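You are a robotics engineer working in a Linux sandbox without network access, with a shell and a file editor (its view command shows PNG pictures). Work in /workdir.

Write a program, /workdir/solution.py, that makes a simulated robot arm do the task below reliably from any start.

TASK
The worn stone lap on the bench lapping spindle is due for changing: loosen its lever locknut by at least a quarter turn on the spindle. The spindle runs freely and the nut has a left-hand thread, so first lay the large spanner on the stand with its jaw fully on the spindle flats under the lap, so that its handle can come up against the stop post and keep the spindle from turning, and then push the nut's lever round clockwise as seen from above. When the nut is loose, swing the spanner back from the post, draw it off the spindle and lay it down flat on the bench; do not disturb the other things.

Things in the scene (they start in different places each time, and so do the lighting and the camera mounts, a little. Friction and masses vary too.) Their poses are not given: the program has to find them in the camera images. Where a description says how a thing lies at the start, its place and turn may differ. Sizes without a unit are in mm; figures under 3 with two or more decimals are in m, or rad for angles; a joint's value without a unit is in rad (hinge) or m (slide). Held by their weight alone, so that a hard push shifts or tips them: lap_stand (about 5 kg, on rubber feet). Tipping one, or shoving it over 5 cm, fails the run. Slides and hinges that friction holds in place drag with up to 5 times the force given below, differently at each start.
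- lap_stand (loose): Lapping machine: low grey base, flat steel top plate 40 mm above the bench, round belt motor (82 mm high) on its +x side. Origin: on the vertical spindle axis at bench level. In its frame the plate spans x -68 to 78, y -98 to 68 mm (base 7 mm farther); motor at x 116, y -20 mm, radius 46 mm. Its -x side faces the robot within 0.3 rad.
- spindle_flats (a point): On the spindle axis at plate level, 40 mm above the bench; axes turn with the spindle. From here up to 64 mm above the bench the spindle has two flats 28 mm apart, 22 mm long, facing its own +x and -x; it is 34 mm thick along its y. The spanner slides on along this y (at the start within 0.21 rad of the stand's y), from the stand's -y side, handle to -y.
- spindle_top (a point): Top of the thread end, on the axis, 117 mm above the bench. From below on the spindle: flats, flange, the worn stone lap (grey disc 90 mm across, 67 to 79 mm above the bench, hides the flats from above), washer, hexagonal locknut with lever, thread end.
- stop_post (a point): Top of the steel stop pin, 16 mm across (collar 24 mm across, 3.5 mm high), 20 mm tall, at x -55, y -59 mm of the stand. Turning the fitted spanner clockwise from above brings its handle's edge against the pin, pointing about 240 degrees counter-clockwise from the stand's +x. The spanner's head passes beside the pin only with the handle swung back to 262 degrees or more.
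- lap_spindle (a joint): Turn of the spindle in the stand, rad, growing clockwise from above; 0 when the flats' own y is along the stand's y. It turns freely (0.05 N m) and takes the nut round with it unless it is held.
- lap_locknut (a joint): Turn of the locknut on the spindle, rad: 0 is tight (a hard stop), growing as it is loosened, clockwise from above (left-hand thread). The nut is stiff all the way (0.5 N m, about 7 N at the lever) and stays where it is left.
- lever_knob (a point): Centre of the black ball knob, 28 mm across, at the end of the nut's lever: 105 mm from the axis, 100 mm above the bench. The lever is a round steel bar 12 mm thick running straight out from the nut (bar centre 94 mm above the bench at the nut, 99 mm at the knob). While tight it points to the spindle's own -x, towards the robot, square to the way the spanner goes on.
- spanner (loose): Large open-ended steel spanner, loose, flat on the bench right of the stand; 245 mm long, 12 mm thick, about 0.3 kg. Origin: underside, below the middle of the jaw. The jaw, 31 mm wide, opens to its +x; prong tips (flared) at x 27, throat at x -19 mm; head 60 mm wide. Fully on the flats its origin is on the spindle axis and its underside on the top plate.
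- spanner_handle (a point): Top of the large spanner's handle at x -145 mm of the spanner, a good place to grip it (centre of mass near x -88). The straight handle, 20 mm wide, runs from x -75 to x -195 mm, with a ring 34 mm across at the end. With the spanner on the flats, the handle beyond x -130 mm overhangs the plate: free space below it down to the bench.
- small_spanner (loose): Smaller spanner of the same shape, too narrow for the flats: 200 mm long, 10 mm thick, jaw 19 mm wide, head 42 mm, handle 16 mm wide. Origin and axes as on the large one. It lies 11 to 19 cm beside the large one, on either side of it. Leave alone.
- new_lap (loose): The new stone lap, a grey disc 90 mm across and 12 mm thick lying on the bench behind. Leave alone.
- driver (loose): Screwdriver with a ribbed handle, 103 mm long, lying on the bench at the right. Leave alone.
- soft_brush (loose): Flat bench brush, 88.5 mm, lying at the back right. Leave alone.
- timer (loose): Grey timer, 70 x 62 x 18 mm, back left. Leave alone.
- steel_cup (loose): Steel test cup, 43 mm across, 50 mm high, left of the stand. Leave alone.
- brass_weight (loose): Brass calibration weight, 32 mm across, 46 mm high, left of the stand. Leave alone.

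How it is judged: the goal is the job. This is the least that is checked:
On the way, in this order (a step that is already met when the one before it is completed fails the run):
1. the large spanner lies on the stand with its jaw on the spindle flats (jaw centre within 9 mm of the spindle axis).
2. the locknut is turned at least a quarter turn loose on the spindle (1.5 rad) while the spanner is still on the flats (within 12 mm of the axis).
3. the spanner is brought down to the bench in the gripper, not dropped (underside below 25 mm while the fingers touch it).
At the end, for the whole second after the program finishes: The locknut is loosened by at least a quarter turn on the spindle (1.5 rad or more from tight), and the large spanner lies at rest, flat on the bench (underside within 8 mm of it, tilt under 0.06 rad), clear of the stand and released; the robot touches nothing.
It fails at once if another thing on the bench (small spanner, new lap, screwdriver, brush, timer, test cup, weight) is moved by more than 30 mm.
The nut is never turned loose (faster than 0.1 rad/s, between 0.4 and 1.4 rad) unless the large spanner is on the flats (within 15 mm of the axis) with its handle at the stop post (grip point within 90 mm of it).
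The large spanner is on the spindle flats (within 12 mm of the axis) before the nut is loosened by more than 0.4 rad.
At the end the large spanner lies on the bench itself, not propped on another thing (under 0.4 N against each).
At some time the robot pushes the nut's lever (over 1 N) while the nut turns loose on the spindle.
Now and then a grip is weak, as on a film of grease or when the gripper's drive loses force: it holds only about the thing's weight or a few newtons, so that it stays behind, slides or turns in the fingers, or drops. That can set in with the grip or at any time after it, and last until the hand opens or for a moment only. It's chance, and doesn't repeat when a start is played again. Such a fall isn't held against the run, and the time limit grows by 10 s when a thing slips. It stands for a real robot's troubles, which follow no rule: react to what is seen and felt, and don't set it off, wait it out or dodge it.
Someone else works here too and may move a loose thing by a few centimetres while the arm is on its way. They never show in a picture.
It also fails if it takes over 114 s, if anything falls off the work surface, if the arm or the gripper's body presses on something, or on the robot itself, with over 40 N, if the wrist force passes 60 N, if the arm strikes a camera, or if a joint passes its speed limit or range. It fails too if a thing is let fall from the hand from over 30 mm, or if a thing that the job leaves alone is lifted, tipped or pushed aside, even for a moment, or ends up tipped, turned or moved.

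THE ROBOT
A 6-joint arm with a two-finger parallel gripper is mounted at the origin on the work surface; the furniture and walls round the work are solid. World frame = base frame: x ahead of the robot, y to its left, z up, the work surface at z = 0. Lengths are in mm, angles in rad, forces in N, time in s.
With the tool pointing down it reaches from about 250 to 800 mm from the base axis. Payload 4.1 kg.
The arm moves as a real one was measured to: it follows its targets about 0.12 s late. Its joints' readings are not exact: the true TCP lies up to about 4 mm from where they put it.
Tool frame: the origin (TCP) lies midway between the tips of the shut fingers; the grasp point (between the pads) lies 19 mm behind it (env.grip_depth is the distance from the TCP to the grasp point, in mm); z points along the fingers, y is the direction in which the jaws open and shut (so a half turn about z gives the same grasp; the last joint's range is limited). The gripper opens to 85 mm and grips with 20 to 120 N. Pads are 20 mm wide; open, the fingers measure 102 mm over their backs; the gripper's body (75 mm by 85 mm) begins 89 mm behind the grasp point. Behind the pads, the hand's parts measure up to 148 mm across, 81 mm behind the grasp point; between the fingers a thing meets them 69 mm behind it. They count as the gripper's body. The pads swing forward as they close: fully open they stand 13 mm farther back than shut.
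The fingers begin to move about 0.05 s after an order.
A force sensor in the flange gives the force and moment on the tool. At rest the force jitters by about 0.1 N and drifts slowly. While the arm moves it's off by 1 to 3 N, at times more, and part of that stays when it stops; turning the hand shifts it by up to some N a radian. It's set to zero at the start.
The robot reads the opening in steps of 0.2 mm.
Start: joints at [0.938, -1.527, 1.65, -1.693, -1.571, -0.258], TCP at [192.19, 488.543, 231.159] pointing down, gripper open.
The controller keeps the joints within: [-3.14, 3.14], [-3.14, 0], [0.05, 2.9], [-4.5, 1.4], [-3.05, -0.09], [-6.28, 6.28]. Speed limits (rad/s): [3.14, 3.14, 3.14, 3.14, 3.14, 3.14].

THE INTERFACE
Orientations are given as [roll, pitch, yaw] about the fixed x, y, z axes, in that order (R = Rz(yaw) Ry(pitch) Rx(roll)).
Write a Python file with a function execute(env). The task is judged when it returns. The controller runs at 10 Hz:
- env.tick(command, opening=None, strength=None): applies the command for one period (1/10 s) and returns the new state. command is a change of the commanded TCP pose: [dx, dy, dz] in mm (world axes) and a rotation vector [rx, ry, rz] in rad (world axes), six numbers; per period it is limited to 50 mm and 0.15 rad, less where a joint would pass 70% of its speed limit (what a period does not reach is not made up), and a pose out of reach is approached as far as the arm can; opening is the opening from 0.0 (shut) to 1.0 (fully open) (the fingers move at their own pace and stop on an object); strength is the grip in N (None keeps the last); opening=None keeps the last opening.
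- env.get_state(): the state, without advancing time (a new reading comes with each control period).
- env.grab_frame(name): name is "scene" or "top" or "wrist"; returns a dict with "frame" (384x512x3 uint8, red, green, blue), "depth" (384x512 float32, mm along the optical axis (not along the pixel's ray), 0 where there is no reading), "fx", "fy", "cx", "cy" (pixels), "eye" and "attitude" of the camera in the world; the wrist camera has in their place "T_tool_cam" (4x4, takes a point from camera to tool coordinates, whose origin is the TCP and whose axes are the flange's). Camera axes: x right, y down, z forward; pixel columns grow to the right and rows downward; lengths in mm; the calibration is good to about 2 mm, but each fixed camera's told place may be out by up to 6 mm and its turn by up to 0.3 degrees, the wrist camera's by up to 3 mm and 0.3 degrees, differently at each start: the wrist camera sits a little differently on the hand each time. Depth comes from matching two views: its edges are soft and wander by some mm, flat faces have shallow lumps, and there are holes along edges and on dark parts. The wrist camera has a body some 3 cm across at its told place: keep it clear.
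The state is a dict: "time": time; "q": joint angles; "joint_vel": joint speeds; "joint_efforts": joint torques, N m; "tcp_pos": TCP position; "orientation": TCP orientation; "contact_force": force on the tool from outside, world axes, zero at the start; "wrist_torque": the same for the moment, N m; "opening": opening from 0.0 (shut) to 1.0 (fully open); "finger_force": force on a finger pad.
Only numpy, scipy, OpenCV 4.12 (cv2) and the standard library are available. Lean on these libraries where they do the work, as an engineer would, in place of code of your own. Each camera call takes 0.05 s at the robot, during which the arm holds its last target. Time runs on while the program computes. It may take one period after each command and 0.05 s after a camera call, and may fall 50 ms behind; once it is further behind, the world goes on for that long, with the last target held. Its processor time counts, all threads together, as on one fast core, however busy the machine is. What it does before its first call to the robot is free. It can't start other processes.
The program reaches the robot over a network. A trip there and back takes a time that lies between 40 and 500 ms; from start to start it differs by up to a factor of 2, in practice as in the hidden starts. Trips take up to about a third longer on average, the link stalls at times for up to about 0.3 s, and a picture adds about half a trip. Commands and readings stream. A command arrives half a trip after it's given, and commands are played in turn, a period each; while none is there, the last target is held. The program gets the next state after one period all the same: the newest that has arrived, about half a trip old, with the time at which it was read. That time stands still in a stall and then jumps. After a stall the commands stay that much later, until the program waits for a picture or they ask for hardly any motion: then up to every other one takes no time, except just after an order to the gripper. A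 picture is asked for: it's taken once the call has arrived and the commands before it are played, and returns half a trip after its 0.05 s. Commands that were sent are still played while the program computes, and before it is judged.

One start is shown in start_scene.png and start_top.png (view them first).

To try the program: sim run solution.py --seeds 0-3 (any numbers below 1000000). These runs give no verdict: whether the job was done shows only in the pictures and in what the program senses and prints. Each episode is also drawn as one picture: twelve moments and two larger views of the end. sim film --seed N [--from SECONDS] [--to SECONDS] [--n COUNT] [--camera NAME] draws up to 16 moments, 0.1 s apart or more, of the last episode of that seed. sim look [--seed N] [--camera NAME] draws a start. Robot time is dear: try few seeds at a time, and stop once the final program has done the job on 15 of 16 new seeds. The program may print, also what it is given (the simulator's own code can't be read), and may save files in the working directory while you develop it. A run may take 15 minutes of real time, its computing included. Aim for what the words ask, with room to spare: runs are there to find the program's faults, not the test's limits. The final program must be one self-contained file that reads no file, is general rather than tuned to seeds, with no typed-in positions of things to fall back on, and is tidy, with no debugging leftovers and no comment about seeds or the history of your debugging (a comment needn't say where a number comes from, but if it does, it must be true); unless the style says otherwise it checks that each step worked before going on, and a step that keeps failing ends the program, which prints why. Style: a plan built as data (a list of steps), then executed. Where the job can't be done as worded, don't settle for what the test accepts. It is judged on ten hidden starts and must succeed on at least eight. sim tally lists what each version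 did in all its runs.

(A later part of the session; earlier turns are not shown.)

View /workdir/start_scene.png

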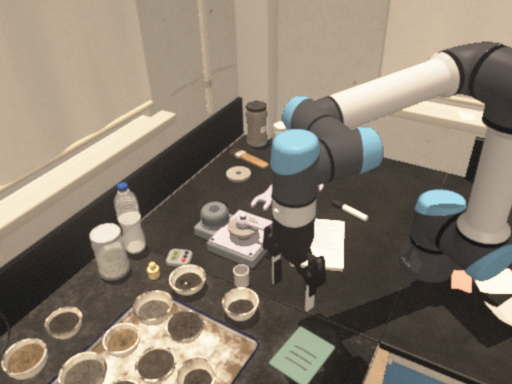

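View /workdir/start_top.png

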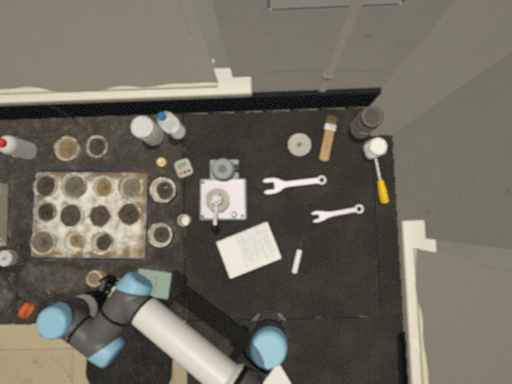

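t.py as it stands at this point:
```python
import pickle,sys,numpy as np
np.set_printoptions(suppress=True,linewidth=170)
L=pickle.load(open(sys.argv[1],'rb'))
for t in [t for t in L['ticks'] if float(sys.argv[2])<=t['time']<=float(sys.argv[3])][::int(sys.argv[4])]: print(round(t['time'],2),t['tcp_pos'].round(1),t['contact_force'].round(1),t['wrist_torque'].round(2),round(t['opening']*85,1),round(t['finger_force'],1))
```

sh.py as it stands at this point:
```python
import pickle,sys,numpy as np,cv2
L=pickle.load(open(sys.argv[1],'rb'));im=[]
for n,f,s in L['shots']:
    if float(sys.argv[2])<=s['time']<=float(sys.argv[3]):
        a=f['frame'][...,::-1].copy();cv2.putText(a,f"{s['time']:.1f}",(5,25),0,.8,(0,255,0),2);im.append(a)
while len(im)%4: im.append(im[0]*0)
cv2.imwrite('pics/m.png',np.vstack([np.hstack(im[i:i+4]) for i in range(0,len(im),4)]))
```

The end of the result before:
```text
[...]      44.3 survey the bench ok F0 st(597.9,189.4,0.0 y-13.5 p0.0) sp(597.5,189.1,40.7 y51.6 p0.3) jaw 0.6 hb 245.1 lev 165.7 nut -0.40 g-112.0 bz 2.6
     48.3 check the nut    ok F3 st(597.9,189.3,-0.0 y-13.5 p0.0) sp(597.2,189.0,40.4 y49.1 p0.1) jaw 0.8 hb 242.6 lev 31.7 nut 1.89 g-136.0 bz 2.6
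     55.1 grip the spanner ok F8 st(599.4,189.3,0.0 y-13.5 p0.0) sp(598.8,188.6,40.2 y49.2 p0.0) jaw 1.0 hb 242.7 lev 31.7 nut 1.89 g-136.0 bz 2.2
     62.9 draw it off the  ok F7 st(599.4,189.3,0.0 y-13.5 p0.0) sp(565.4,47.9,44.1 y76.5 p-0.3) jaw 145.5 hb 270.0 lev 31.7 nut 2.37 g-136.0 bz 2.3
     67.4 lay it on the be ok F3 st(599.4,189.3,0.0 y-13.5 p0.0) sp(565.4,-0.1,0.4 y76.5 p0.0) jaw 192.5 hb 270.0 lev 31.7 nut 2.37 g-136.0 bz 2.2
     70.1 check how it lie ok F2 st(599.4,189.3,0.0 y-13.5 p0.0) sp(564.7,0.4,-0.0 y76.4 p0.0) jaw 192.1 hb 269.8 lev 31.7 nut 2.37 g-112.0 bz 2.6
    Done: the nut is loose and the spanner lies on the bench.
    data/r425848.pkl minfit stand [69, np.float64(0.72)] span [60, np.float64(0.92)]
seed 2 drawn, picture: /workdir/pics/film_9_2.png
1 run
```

```bash
cd /workdir; python3 t.py data/r416185.pkl 12.5 17.8 1; echo; python3 t.py data/r416185.pkl 26 29 1; python3 sh.py data/r416185.pkl 7 30; cp pics/m.png pics/m2.png; python3 sh.py data/r416185.pkl 89 107; python3 -c "
import cv2,numpy as np;cv2.imwrite('pics/m.png',np.vstack([cv2.imread('pics/m2.png'),cv2.imread('pics/m.png')]))"
```

View /workdir/pics/m.png

```text
12.51 [ 552.7 -418.     8.4] [-0.5 -0.6  0.1] [-0.06  0.05  0.01] 40.1 0.0
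12.57 [ 552.7 -418.     7.4] [-0.6 -0.8  0.3] [-0.08  0.07  0.02] 40.1 0.0
12.73 [ 552.7 -418.     5.3] [-0.5 -0.6  0.4] [-0.08  0.07  0.02] 40.1 0.0
12.83 [ 552.7 -418.     4.8] [-0.5 -0.6  0.8] [-0.08  0.09  0.01] 40.1 0.0
12.93 [ 552.7 -418.     4.7] [-0.6 -0.7  0.7] [-0.07  0.09  0.02] 40.1 0.0
13.0 [ 552.7 -418.     4.7] [-0.4 -0.7  0.7] [-0.07  0.09  0.01] 40.1 0.0
13.1 [ 552.7 -418.     4.7] [-0.7 -0.4  0.8] [-0.08  0.08  0.01] 40.1 0.0
13.23 [ 552.7 -418.     4.7] [-0.9 -0.6  0.6] [-0.08  0.08  0.01] 30.4 0.0
13.32 [ 552.8 -418.1    4.9] [-1.4  1.1  5.1] [0.38 0.43 0.06] 17.2 33.6
13.43 [ 552.9 -418.2    5.3] [-1.   0.1  5.8] [0.24 0.23 0.08] 14.0 73.7
13.53 [ 553.  -418.2    5.3] [-0.8  0.   5.5] [0.25 0.22 0.08] 14.0 73.7
13.62 [ 552.9 -418.2    5.3] [-0.9 -0.2  5.7] [0.25 0.23 0.08] 14.0 73.6
13.7 [ 552.9 -418.2    5.3] [-0.8  0.4  5.3] [0.25 0.23 0.09] 14.0 73.7
13.83 [ 552.9 -418.2    5.3] [-0.9  0.2  5.7] [0.24 0.23 0.09] 14.0 73.7
13.93 [ 552.9 -418.2    5.3] [-0.9  0.4  5.6] [0.25 0.22 0.08] 14.0 73.7
14.03 [ 552.8 -418.1    5.4] [-0.2 -1.  -1.3] [-0.16  0.03  0.03] 14.0 73.0
14.12 [ 552.6 -417.9    6.3] [-0.3 -0.3 -1.9] [-0.16 -0.   -0.02] 14.0 73.0
14.23 [ 552.5 -417.9    9.6] [ 0.5 -0.3 -2.7] [-0.26  0.05  0.02] 14.0 72.9
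14.31 [ 552.5 -417.9   12.8] [ 0.4 -0.4 -3.6] [-0.25  0.02  0.02] 14.0 72.9
14.41 [ 552.6 -417.9   18.1] [ 0.1 -0.7 -2.6] [-0.28  0.07  0.03] 14.0 72.9
14.53 [ 552.6 -417.9   25.1] [-0.8 -0.3 -2.6] [-0.26  0.06  0.  ] 14.0 72.9
14.61 [ 552.6 -417.9   29.3] [ 0.3 -0.1 -3.1] [-0.23  0.02  0.01] 14.0 72.9
14.71 [ 552.6 -417.9   34.9] [-0.1 -0.9 -2.5] [-0.32  0.06  0.05] 14.0 72.9
14.82 [ 552.6 -418.    40.7] [-0.6 -1.  -2.3] [-0.28  0.09  0.01] 14.0 72.9
14.93 [ 552.6 -418.    45.2] [-0.1 -1.3 -2.4] [-0.3   0.07  0.03] 14.0 72.9
14.97 [ 552.6 -418.    46.7] [-0.2 -0.5 -0.5] [-0.06  0.06  0.02] 14.0 72.3
15.12 [ 552.7 -418.    49.3] [-0.9 -0.5 -0.3] [-0.07  0.05  0.01] 4.2 0.0
15.23 [ 552.7 -418.    49.7] [-0.8 -0.5 -0.2] [-0.05  0.07 -0.  ] 0.0 0.0
15.26 [ 552.7 -418.    49.7] [-1.  -0.6 -0.3] [-0.05  0.06  0.  ] 0.0 0.0
15.43 [ 552.7 -418.    49.7] [-0.5 -0.6 -0.4] [-0.06  0.05  0.  ] 0.0 0.0
15.53 [ 552.7 -418.    49.4] [-0.9 -0.5 -0.3] [-0.06  0.05  0.02] 0.0 0.0
15.6 [ 552.7 -418.    48.8] [-0.4 -0.  -0.6] [-0.04  0.04  0.01] 0.0 0.0
15.73 [ 552.8 -418.    46.3] [-0.3 -0.7 -0.1] [-0.08  0.05  0.02] 0.0 0.0
15.83 [ 552.7 -418.    43.4] [ 0.1 -0.6  0.6] [-0.04  0.05 -0.  ] 0.0 0.0
15.93 [ 552.7 -418.    40.1] [-1.  -0.5  0.6] [-0.07  0.07  0.01] 0.0 0.0
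16.02 [ 552.7 -418.    36.8] [-0.3 -1.   0.3] [-0.09  0.06  0.02] 0.0 0.0
16.11 [ 552.7 -418.    33.4] [-0.5 -0.3  0.3] [-0.05  0.06  0.01] 0.0 0.0
16.17 [ 552.7 -418.    31.2] [ 0.  -1.5 -0.2] [-0.09  0.01  0.04] 0.0 0.0
16.32 [ 552.7 -418.    25.7] [-0.1 -0.9  0.4] [-0.07  0.04  0.02] 0.0 0.0
16.43 [ 552.7 -418.    21.7] [ 0.6 -1.1  0.2] [-0.08  0.    0.04] 0.0 0.0
16.52 [ 552.7 -418.    18.6] [ 0.3 -1.2  0.6] [-0.11  0.03  0.05] 0.0 0.0
16.62 [ 552.7 -418.    15.7] [0.1 0.  0.5] [-0.04  0.05  0.  ] 0.0 0.0
16.72 [ 552.9 -418.1   14.5] [-3.7  4.3 14.7] [ 1.27  1.05 -0.  ] -0.0 7.3
16.82 [ 553.2 -418.4   14.4] [-4.1  3.7 18.7] [1.23 1.16 0.03] -0.0 8.9
16.93 [ 553.3 -418.4   14.4] [-4.1  3.7 19.1] [1.24 1.17 0.04] -0.0 8.9
17.01 [ 553.3 -418.4   14.4] [-4.2  3.9 19.2] [1.24 1.17 0.04] -0.0 8.9
17.12 [ 553.3 -418.4   14.4] [-3.9  3.5 19.1] [1.25 1.17 0.04] -0.0 8.9
17.23 [ 553.3 -418.4   14.4] [-4.2  3.6 18.9] [1.25 1.17 0.05] -0.0 8.9
17.32 [ 553.  -418.2   14.9] [-1.  -0.6  0.4] [-0.07  0.1   0.  ] 0.0 0.0
17.43 [ 552.8 -418.1   17.5] [-0.4 -0.7  0.6] [-0.08  0.06  0.02] 0.0 0.0
17.53 [ 552.8 -418.    18.2] [-0.3 -0.7 -0.6] [-0.06  0.02  0.02] 0.0 0.0
17.61 [ 552.7 -418.    18.3] [-0.3 -0.7 -0.6] [-0.05  0.02  0.02] 0.0 0.0
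17.7 [ 552.7 -418.    18.3] [-0.5 -0.8 -0.9] [-0.06  0.03  0.02] 0.0 0.0

26.01 [ 552.  -424.3    6.3] [ 0.5 -0.9 -0.2] [-0.08 -0.01  0.03] 40.1 0.0
26.1 [ 552.  -424.3    5.4] [ 0.  -0.7  0.4] [-0.07  0.02  0.02] 40.1 0.0
26.21 [ 552.  -424.3    4.8] [-0.1 -0.6  0.7] [-0.08  0.03  0.03] 40.1 0.0
26.3 [ 552.  -424.3    4.7] [ 0.1 -0.7  0.2] [-0.07  0.03  0.03] 40.1 0.0
26.41 [ 552.  -424.3    4.7] [ 0.2 -0.6  0.2] [-0.06  0.02  0.03] 40.1 0.0
26.48 [ 552.  -424.3    4.7] [ 0.2 -0.7  0.2] [-0.07  0.03  0.02] 40.1 0.0
26.61 [ 552.  -424.3    4.7] [ 0.1 -0.7  0.3] [-0.07  0.01  0.03] 31.6 0.0
26.7 [ 552.  -424.3    4.8] [-1.4  2.7 11.7] [1.   0.65 0.03] 18.2 21.2
26.79 [ 552.2 -424.5    5.3] [-1.   0.8  5.9] [0.29 0.21 0.06] 14.0 73.7
26.92 [ 552.2 -424.4    5.3] [-0.7  0.6  5.3] [0.28 0.21 0.06] 14.0 73.7
27.02 [ 552.2 -424.5    5.3] [-0.6  0.6  5.6] [0.28 0.21 0.05] 14.0 73.7
27.1 [ 552.2 -424.5    5.3] [-0.9  0.3  5.7] [0.28 0.21 0.06] 14.0 73.7
27.18 [ 552.2 -424.4    5.3] [-0.9  0.6  5.5] [0.28 0.2  0.06] 14.0 73.7
27.3 [ 552.2 -424.5    5.3] [-0.9  0.9  5.4] [0.28 0.21 0.05] 14.0 73.7
27.4 [ 552.1 -424.4    5.4] [-0.1 -0.6 -0.8] [-0.13 -0.01  0.01] 14.0 73.1
27.45 [ 552.  -424.2    5.6] [ 0.1 -0.3 -1.8] [-0.12 -0.04 -0.04] 14.0 73.0
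27.45 [ 552.  -424.2    5.6] [ 0.1 -0.3 -1.8] [-0.12 -0.04 -0.04] 14.0 73.0
27.72 [ 551.8 -424.2   14. ] [-0.6 -0.8 -3.4] [-0.25  0.04  0.02] 14.0 72.9
27.8 [ 552.  -424.3   17.4] [-0.1 -0.5 -2.6] [-0.25  0.01  0.01] 14.0 72.9
27.92 [ 551.8 -424.2   21.6] [ 0.2 -0.2 -3.8] [-0.28  0.05  0.02] 14.0 72.9
28.0 [ 551.8 -424.2   26. ] [ 0.3 -0.7 -2.3] [-0.28  0.05  0.02] 14.0 72.9
28.1 [ 551.9 -424.2   31.6] [ 0.1 -0.9 -2.8] [-0.29  0.03  0.03] 14.0 72.9
28.21 [ 551.9 -424.2   37.7] [-0.  -0.4 -2.9] [-0.27  0.02  0.04] 14.0 72.9
28.29 [ 551.9 -424.2   41.9] [ 0.2 -0.5 -3.2] [-0.26  0.04  0.01] 14.0 72.9
28.42 [ 551.9 -424.3   46.5] [-0.1 -0.6 -2. ] [-0.28  0.09  0.02] 14.0 72.9
28.48 [ 551.9 -424.3   47.9] [-0.5 -0.3 -2.7] [-0.27  0.08  0.01] 14.0 72.9
28.59 [ 551.9 -424.2   49.2] [-0.5 -0.4 -2.2] [-0.28  0.08  0.01] 14.0 72.9
28.72 [ 551.9 -424.2   49.4] [-0.4 -0.4 -2.4] [-0.26  0.1   0.01] 14.0 72.9
```

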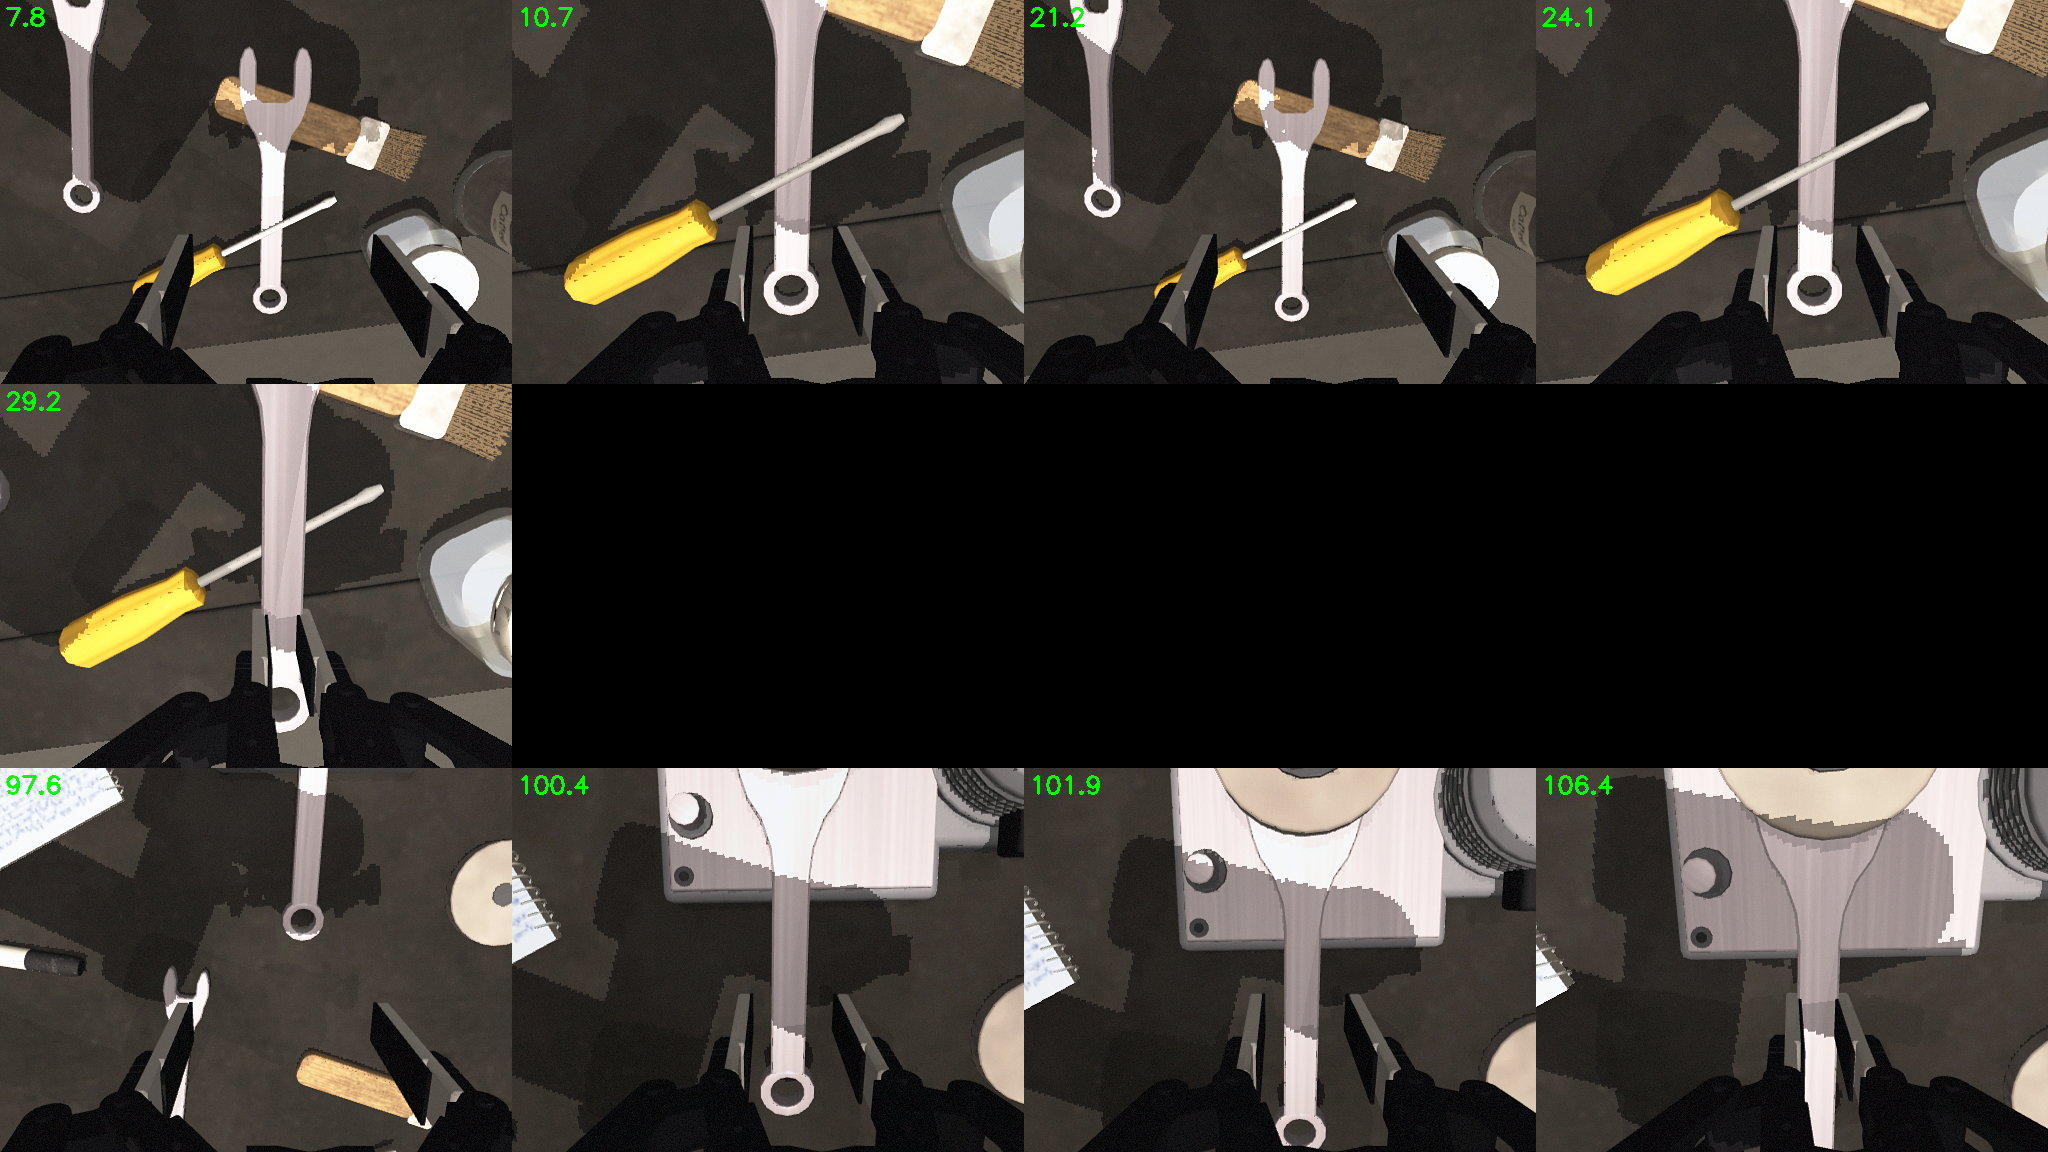

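```bash
cd /workdir; cat > j.py <<'E'
import pickle
exec(open('solution.py').read())
np.set_printoptions(linewidth=200)
L=pickle.load(open('data/r416185.pkl','rb'));ov=Overview(L['shots'][1][1])
ys=np.arange(-340,-560,-12);print('   ',ys)
for x in range(800,560,-12): print(x,np.nan_to_num(ov.grid.read(ndimage.maximum_filter(np.nan_to_num(ov.heights),3),np.c_[0*ys+x,ys])).astype(int))
E
python3 j.py; for s in $(seq 100 123); do sim look --seed $s --camera top; done | sed 's/picture: //' > l.txt; python3 -c "
import cv2,numpy as np
im=[cv2.imread(l.strip()) for l in open('l.txt')]
c=[cv2.putText(cv2.resize(i[95:280,160:410],None,fx=1.35,fy=1.35,interpolation=cv2.INTER_CUBIC),str(100+k),(3,240),0,.6,(0,255,0),2) for k,i in enumerate(im)]
cv2.imwrite('pics/m.png',np.vstack([np.hstack(c[i:i+6]) for i in range(0,24,6)]))"
```

View /workdir/pics/m.png

```text
    [-340 -352 -364 -376 -388 -400 -412 -424 -436 -448 -460 -472 -484 -496 -508 -520 -532 -544 -556]
800 [  3   5 149 159 164 160 158 635 338   0   0   0   0   0   0   0   0   0   0]
788 [  4 110 171 168 170 167 166 652 316   0   0   0   0   0   0   0   0   0   0]
776 [  2 122 168 167 169 170 168 661 290   0   0   0   0   0   0   0   0   0   0]
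764 [ 24 164 166 168 165 169 167 653 458   0   0   0   0   0   0   0   0   0   0]
752 [  1 129 165 167 167 167 170 698 296   0   0   0   0   0   0   0   0   0   0]
740 [  2  76 165 164 169 167 165 708 598 613 620 603 579 492 486 509   0   0   0]
728 [  1   1 121 161 167 162  95 609 614 542 496 513 541 563 530 435   0   0   0]
716 [  0   0   7  21  21   3  34  42  34  34  18  19   5   1 509 322   0   0   0]
704 [  0   1   3   2   2  37  75  82  78  54  48  41   5   0 528 275   0   0   0]
692 [  8   1   0   1  22  76  83  82  82  77  64   0  16   3 539 408   0   0   0]
680 [  9   7   2   0  58  84  83  83  82  84  70   0  18   4 523 420   0   0   0]
668 [ 12  11   2   1  69  85  82  84  85  83  64  43  20   2 507 480   0   0   0]
656 [ 13   9   6   4  29  80  85  85  85  85  71  35   5   3 504 589   0   0   0]
644 [ 16   5   6   4   3  59  72  77  80  29   5   2   1   2 517 713   0   0   0]
632 [  9   4   3   3   6   7  35  23   5   0   2   2   1   0 516 576   0   0   0]
620 [  7   4  10   8   5   5   3   3   3   2   3   2   3   3 510 566   0   0   0]
608 [  3   2   5  11   4   5   6   1   2   1   1   3   0   3 510 335   0   0   0]
596 [  2   2   2  14   6   8   7   6   2   1   3   0   0   2 506 305   0   0   0]
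584 [  2   2   2  13  10   7   4   2   4   2   0   1   4   4 509 346   0   0   0]
572 [ 14   9   6  12  11   1   3   2   3   2   1   7   7   7 500 339   0   0   0]
```

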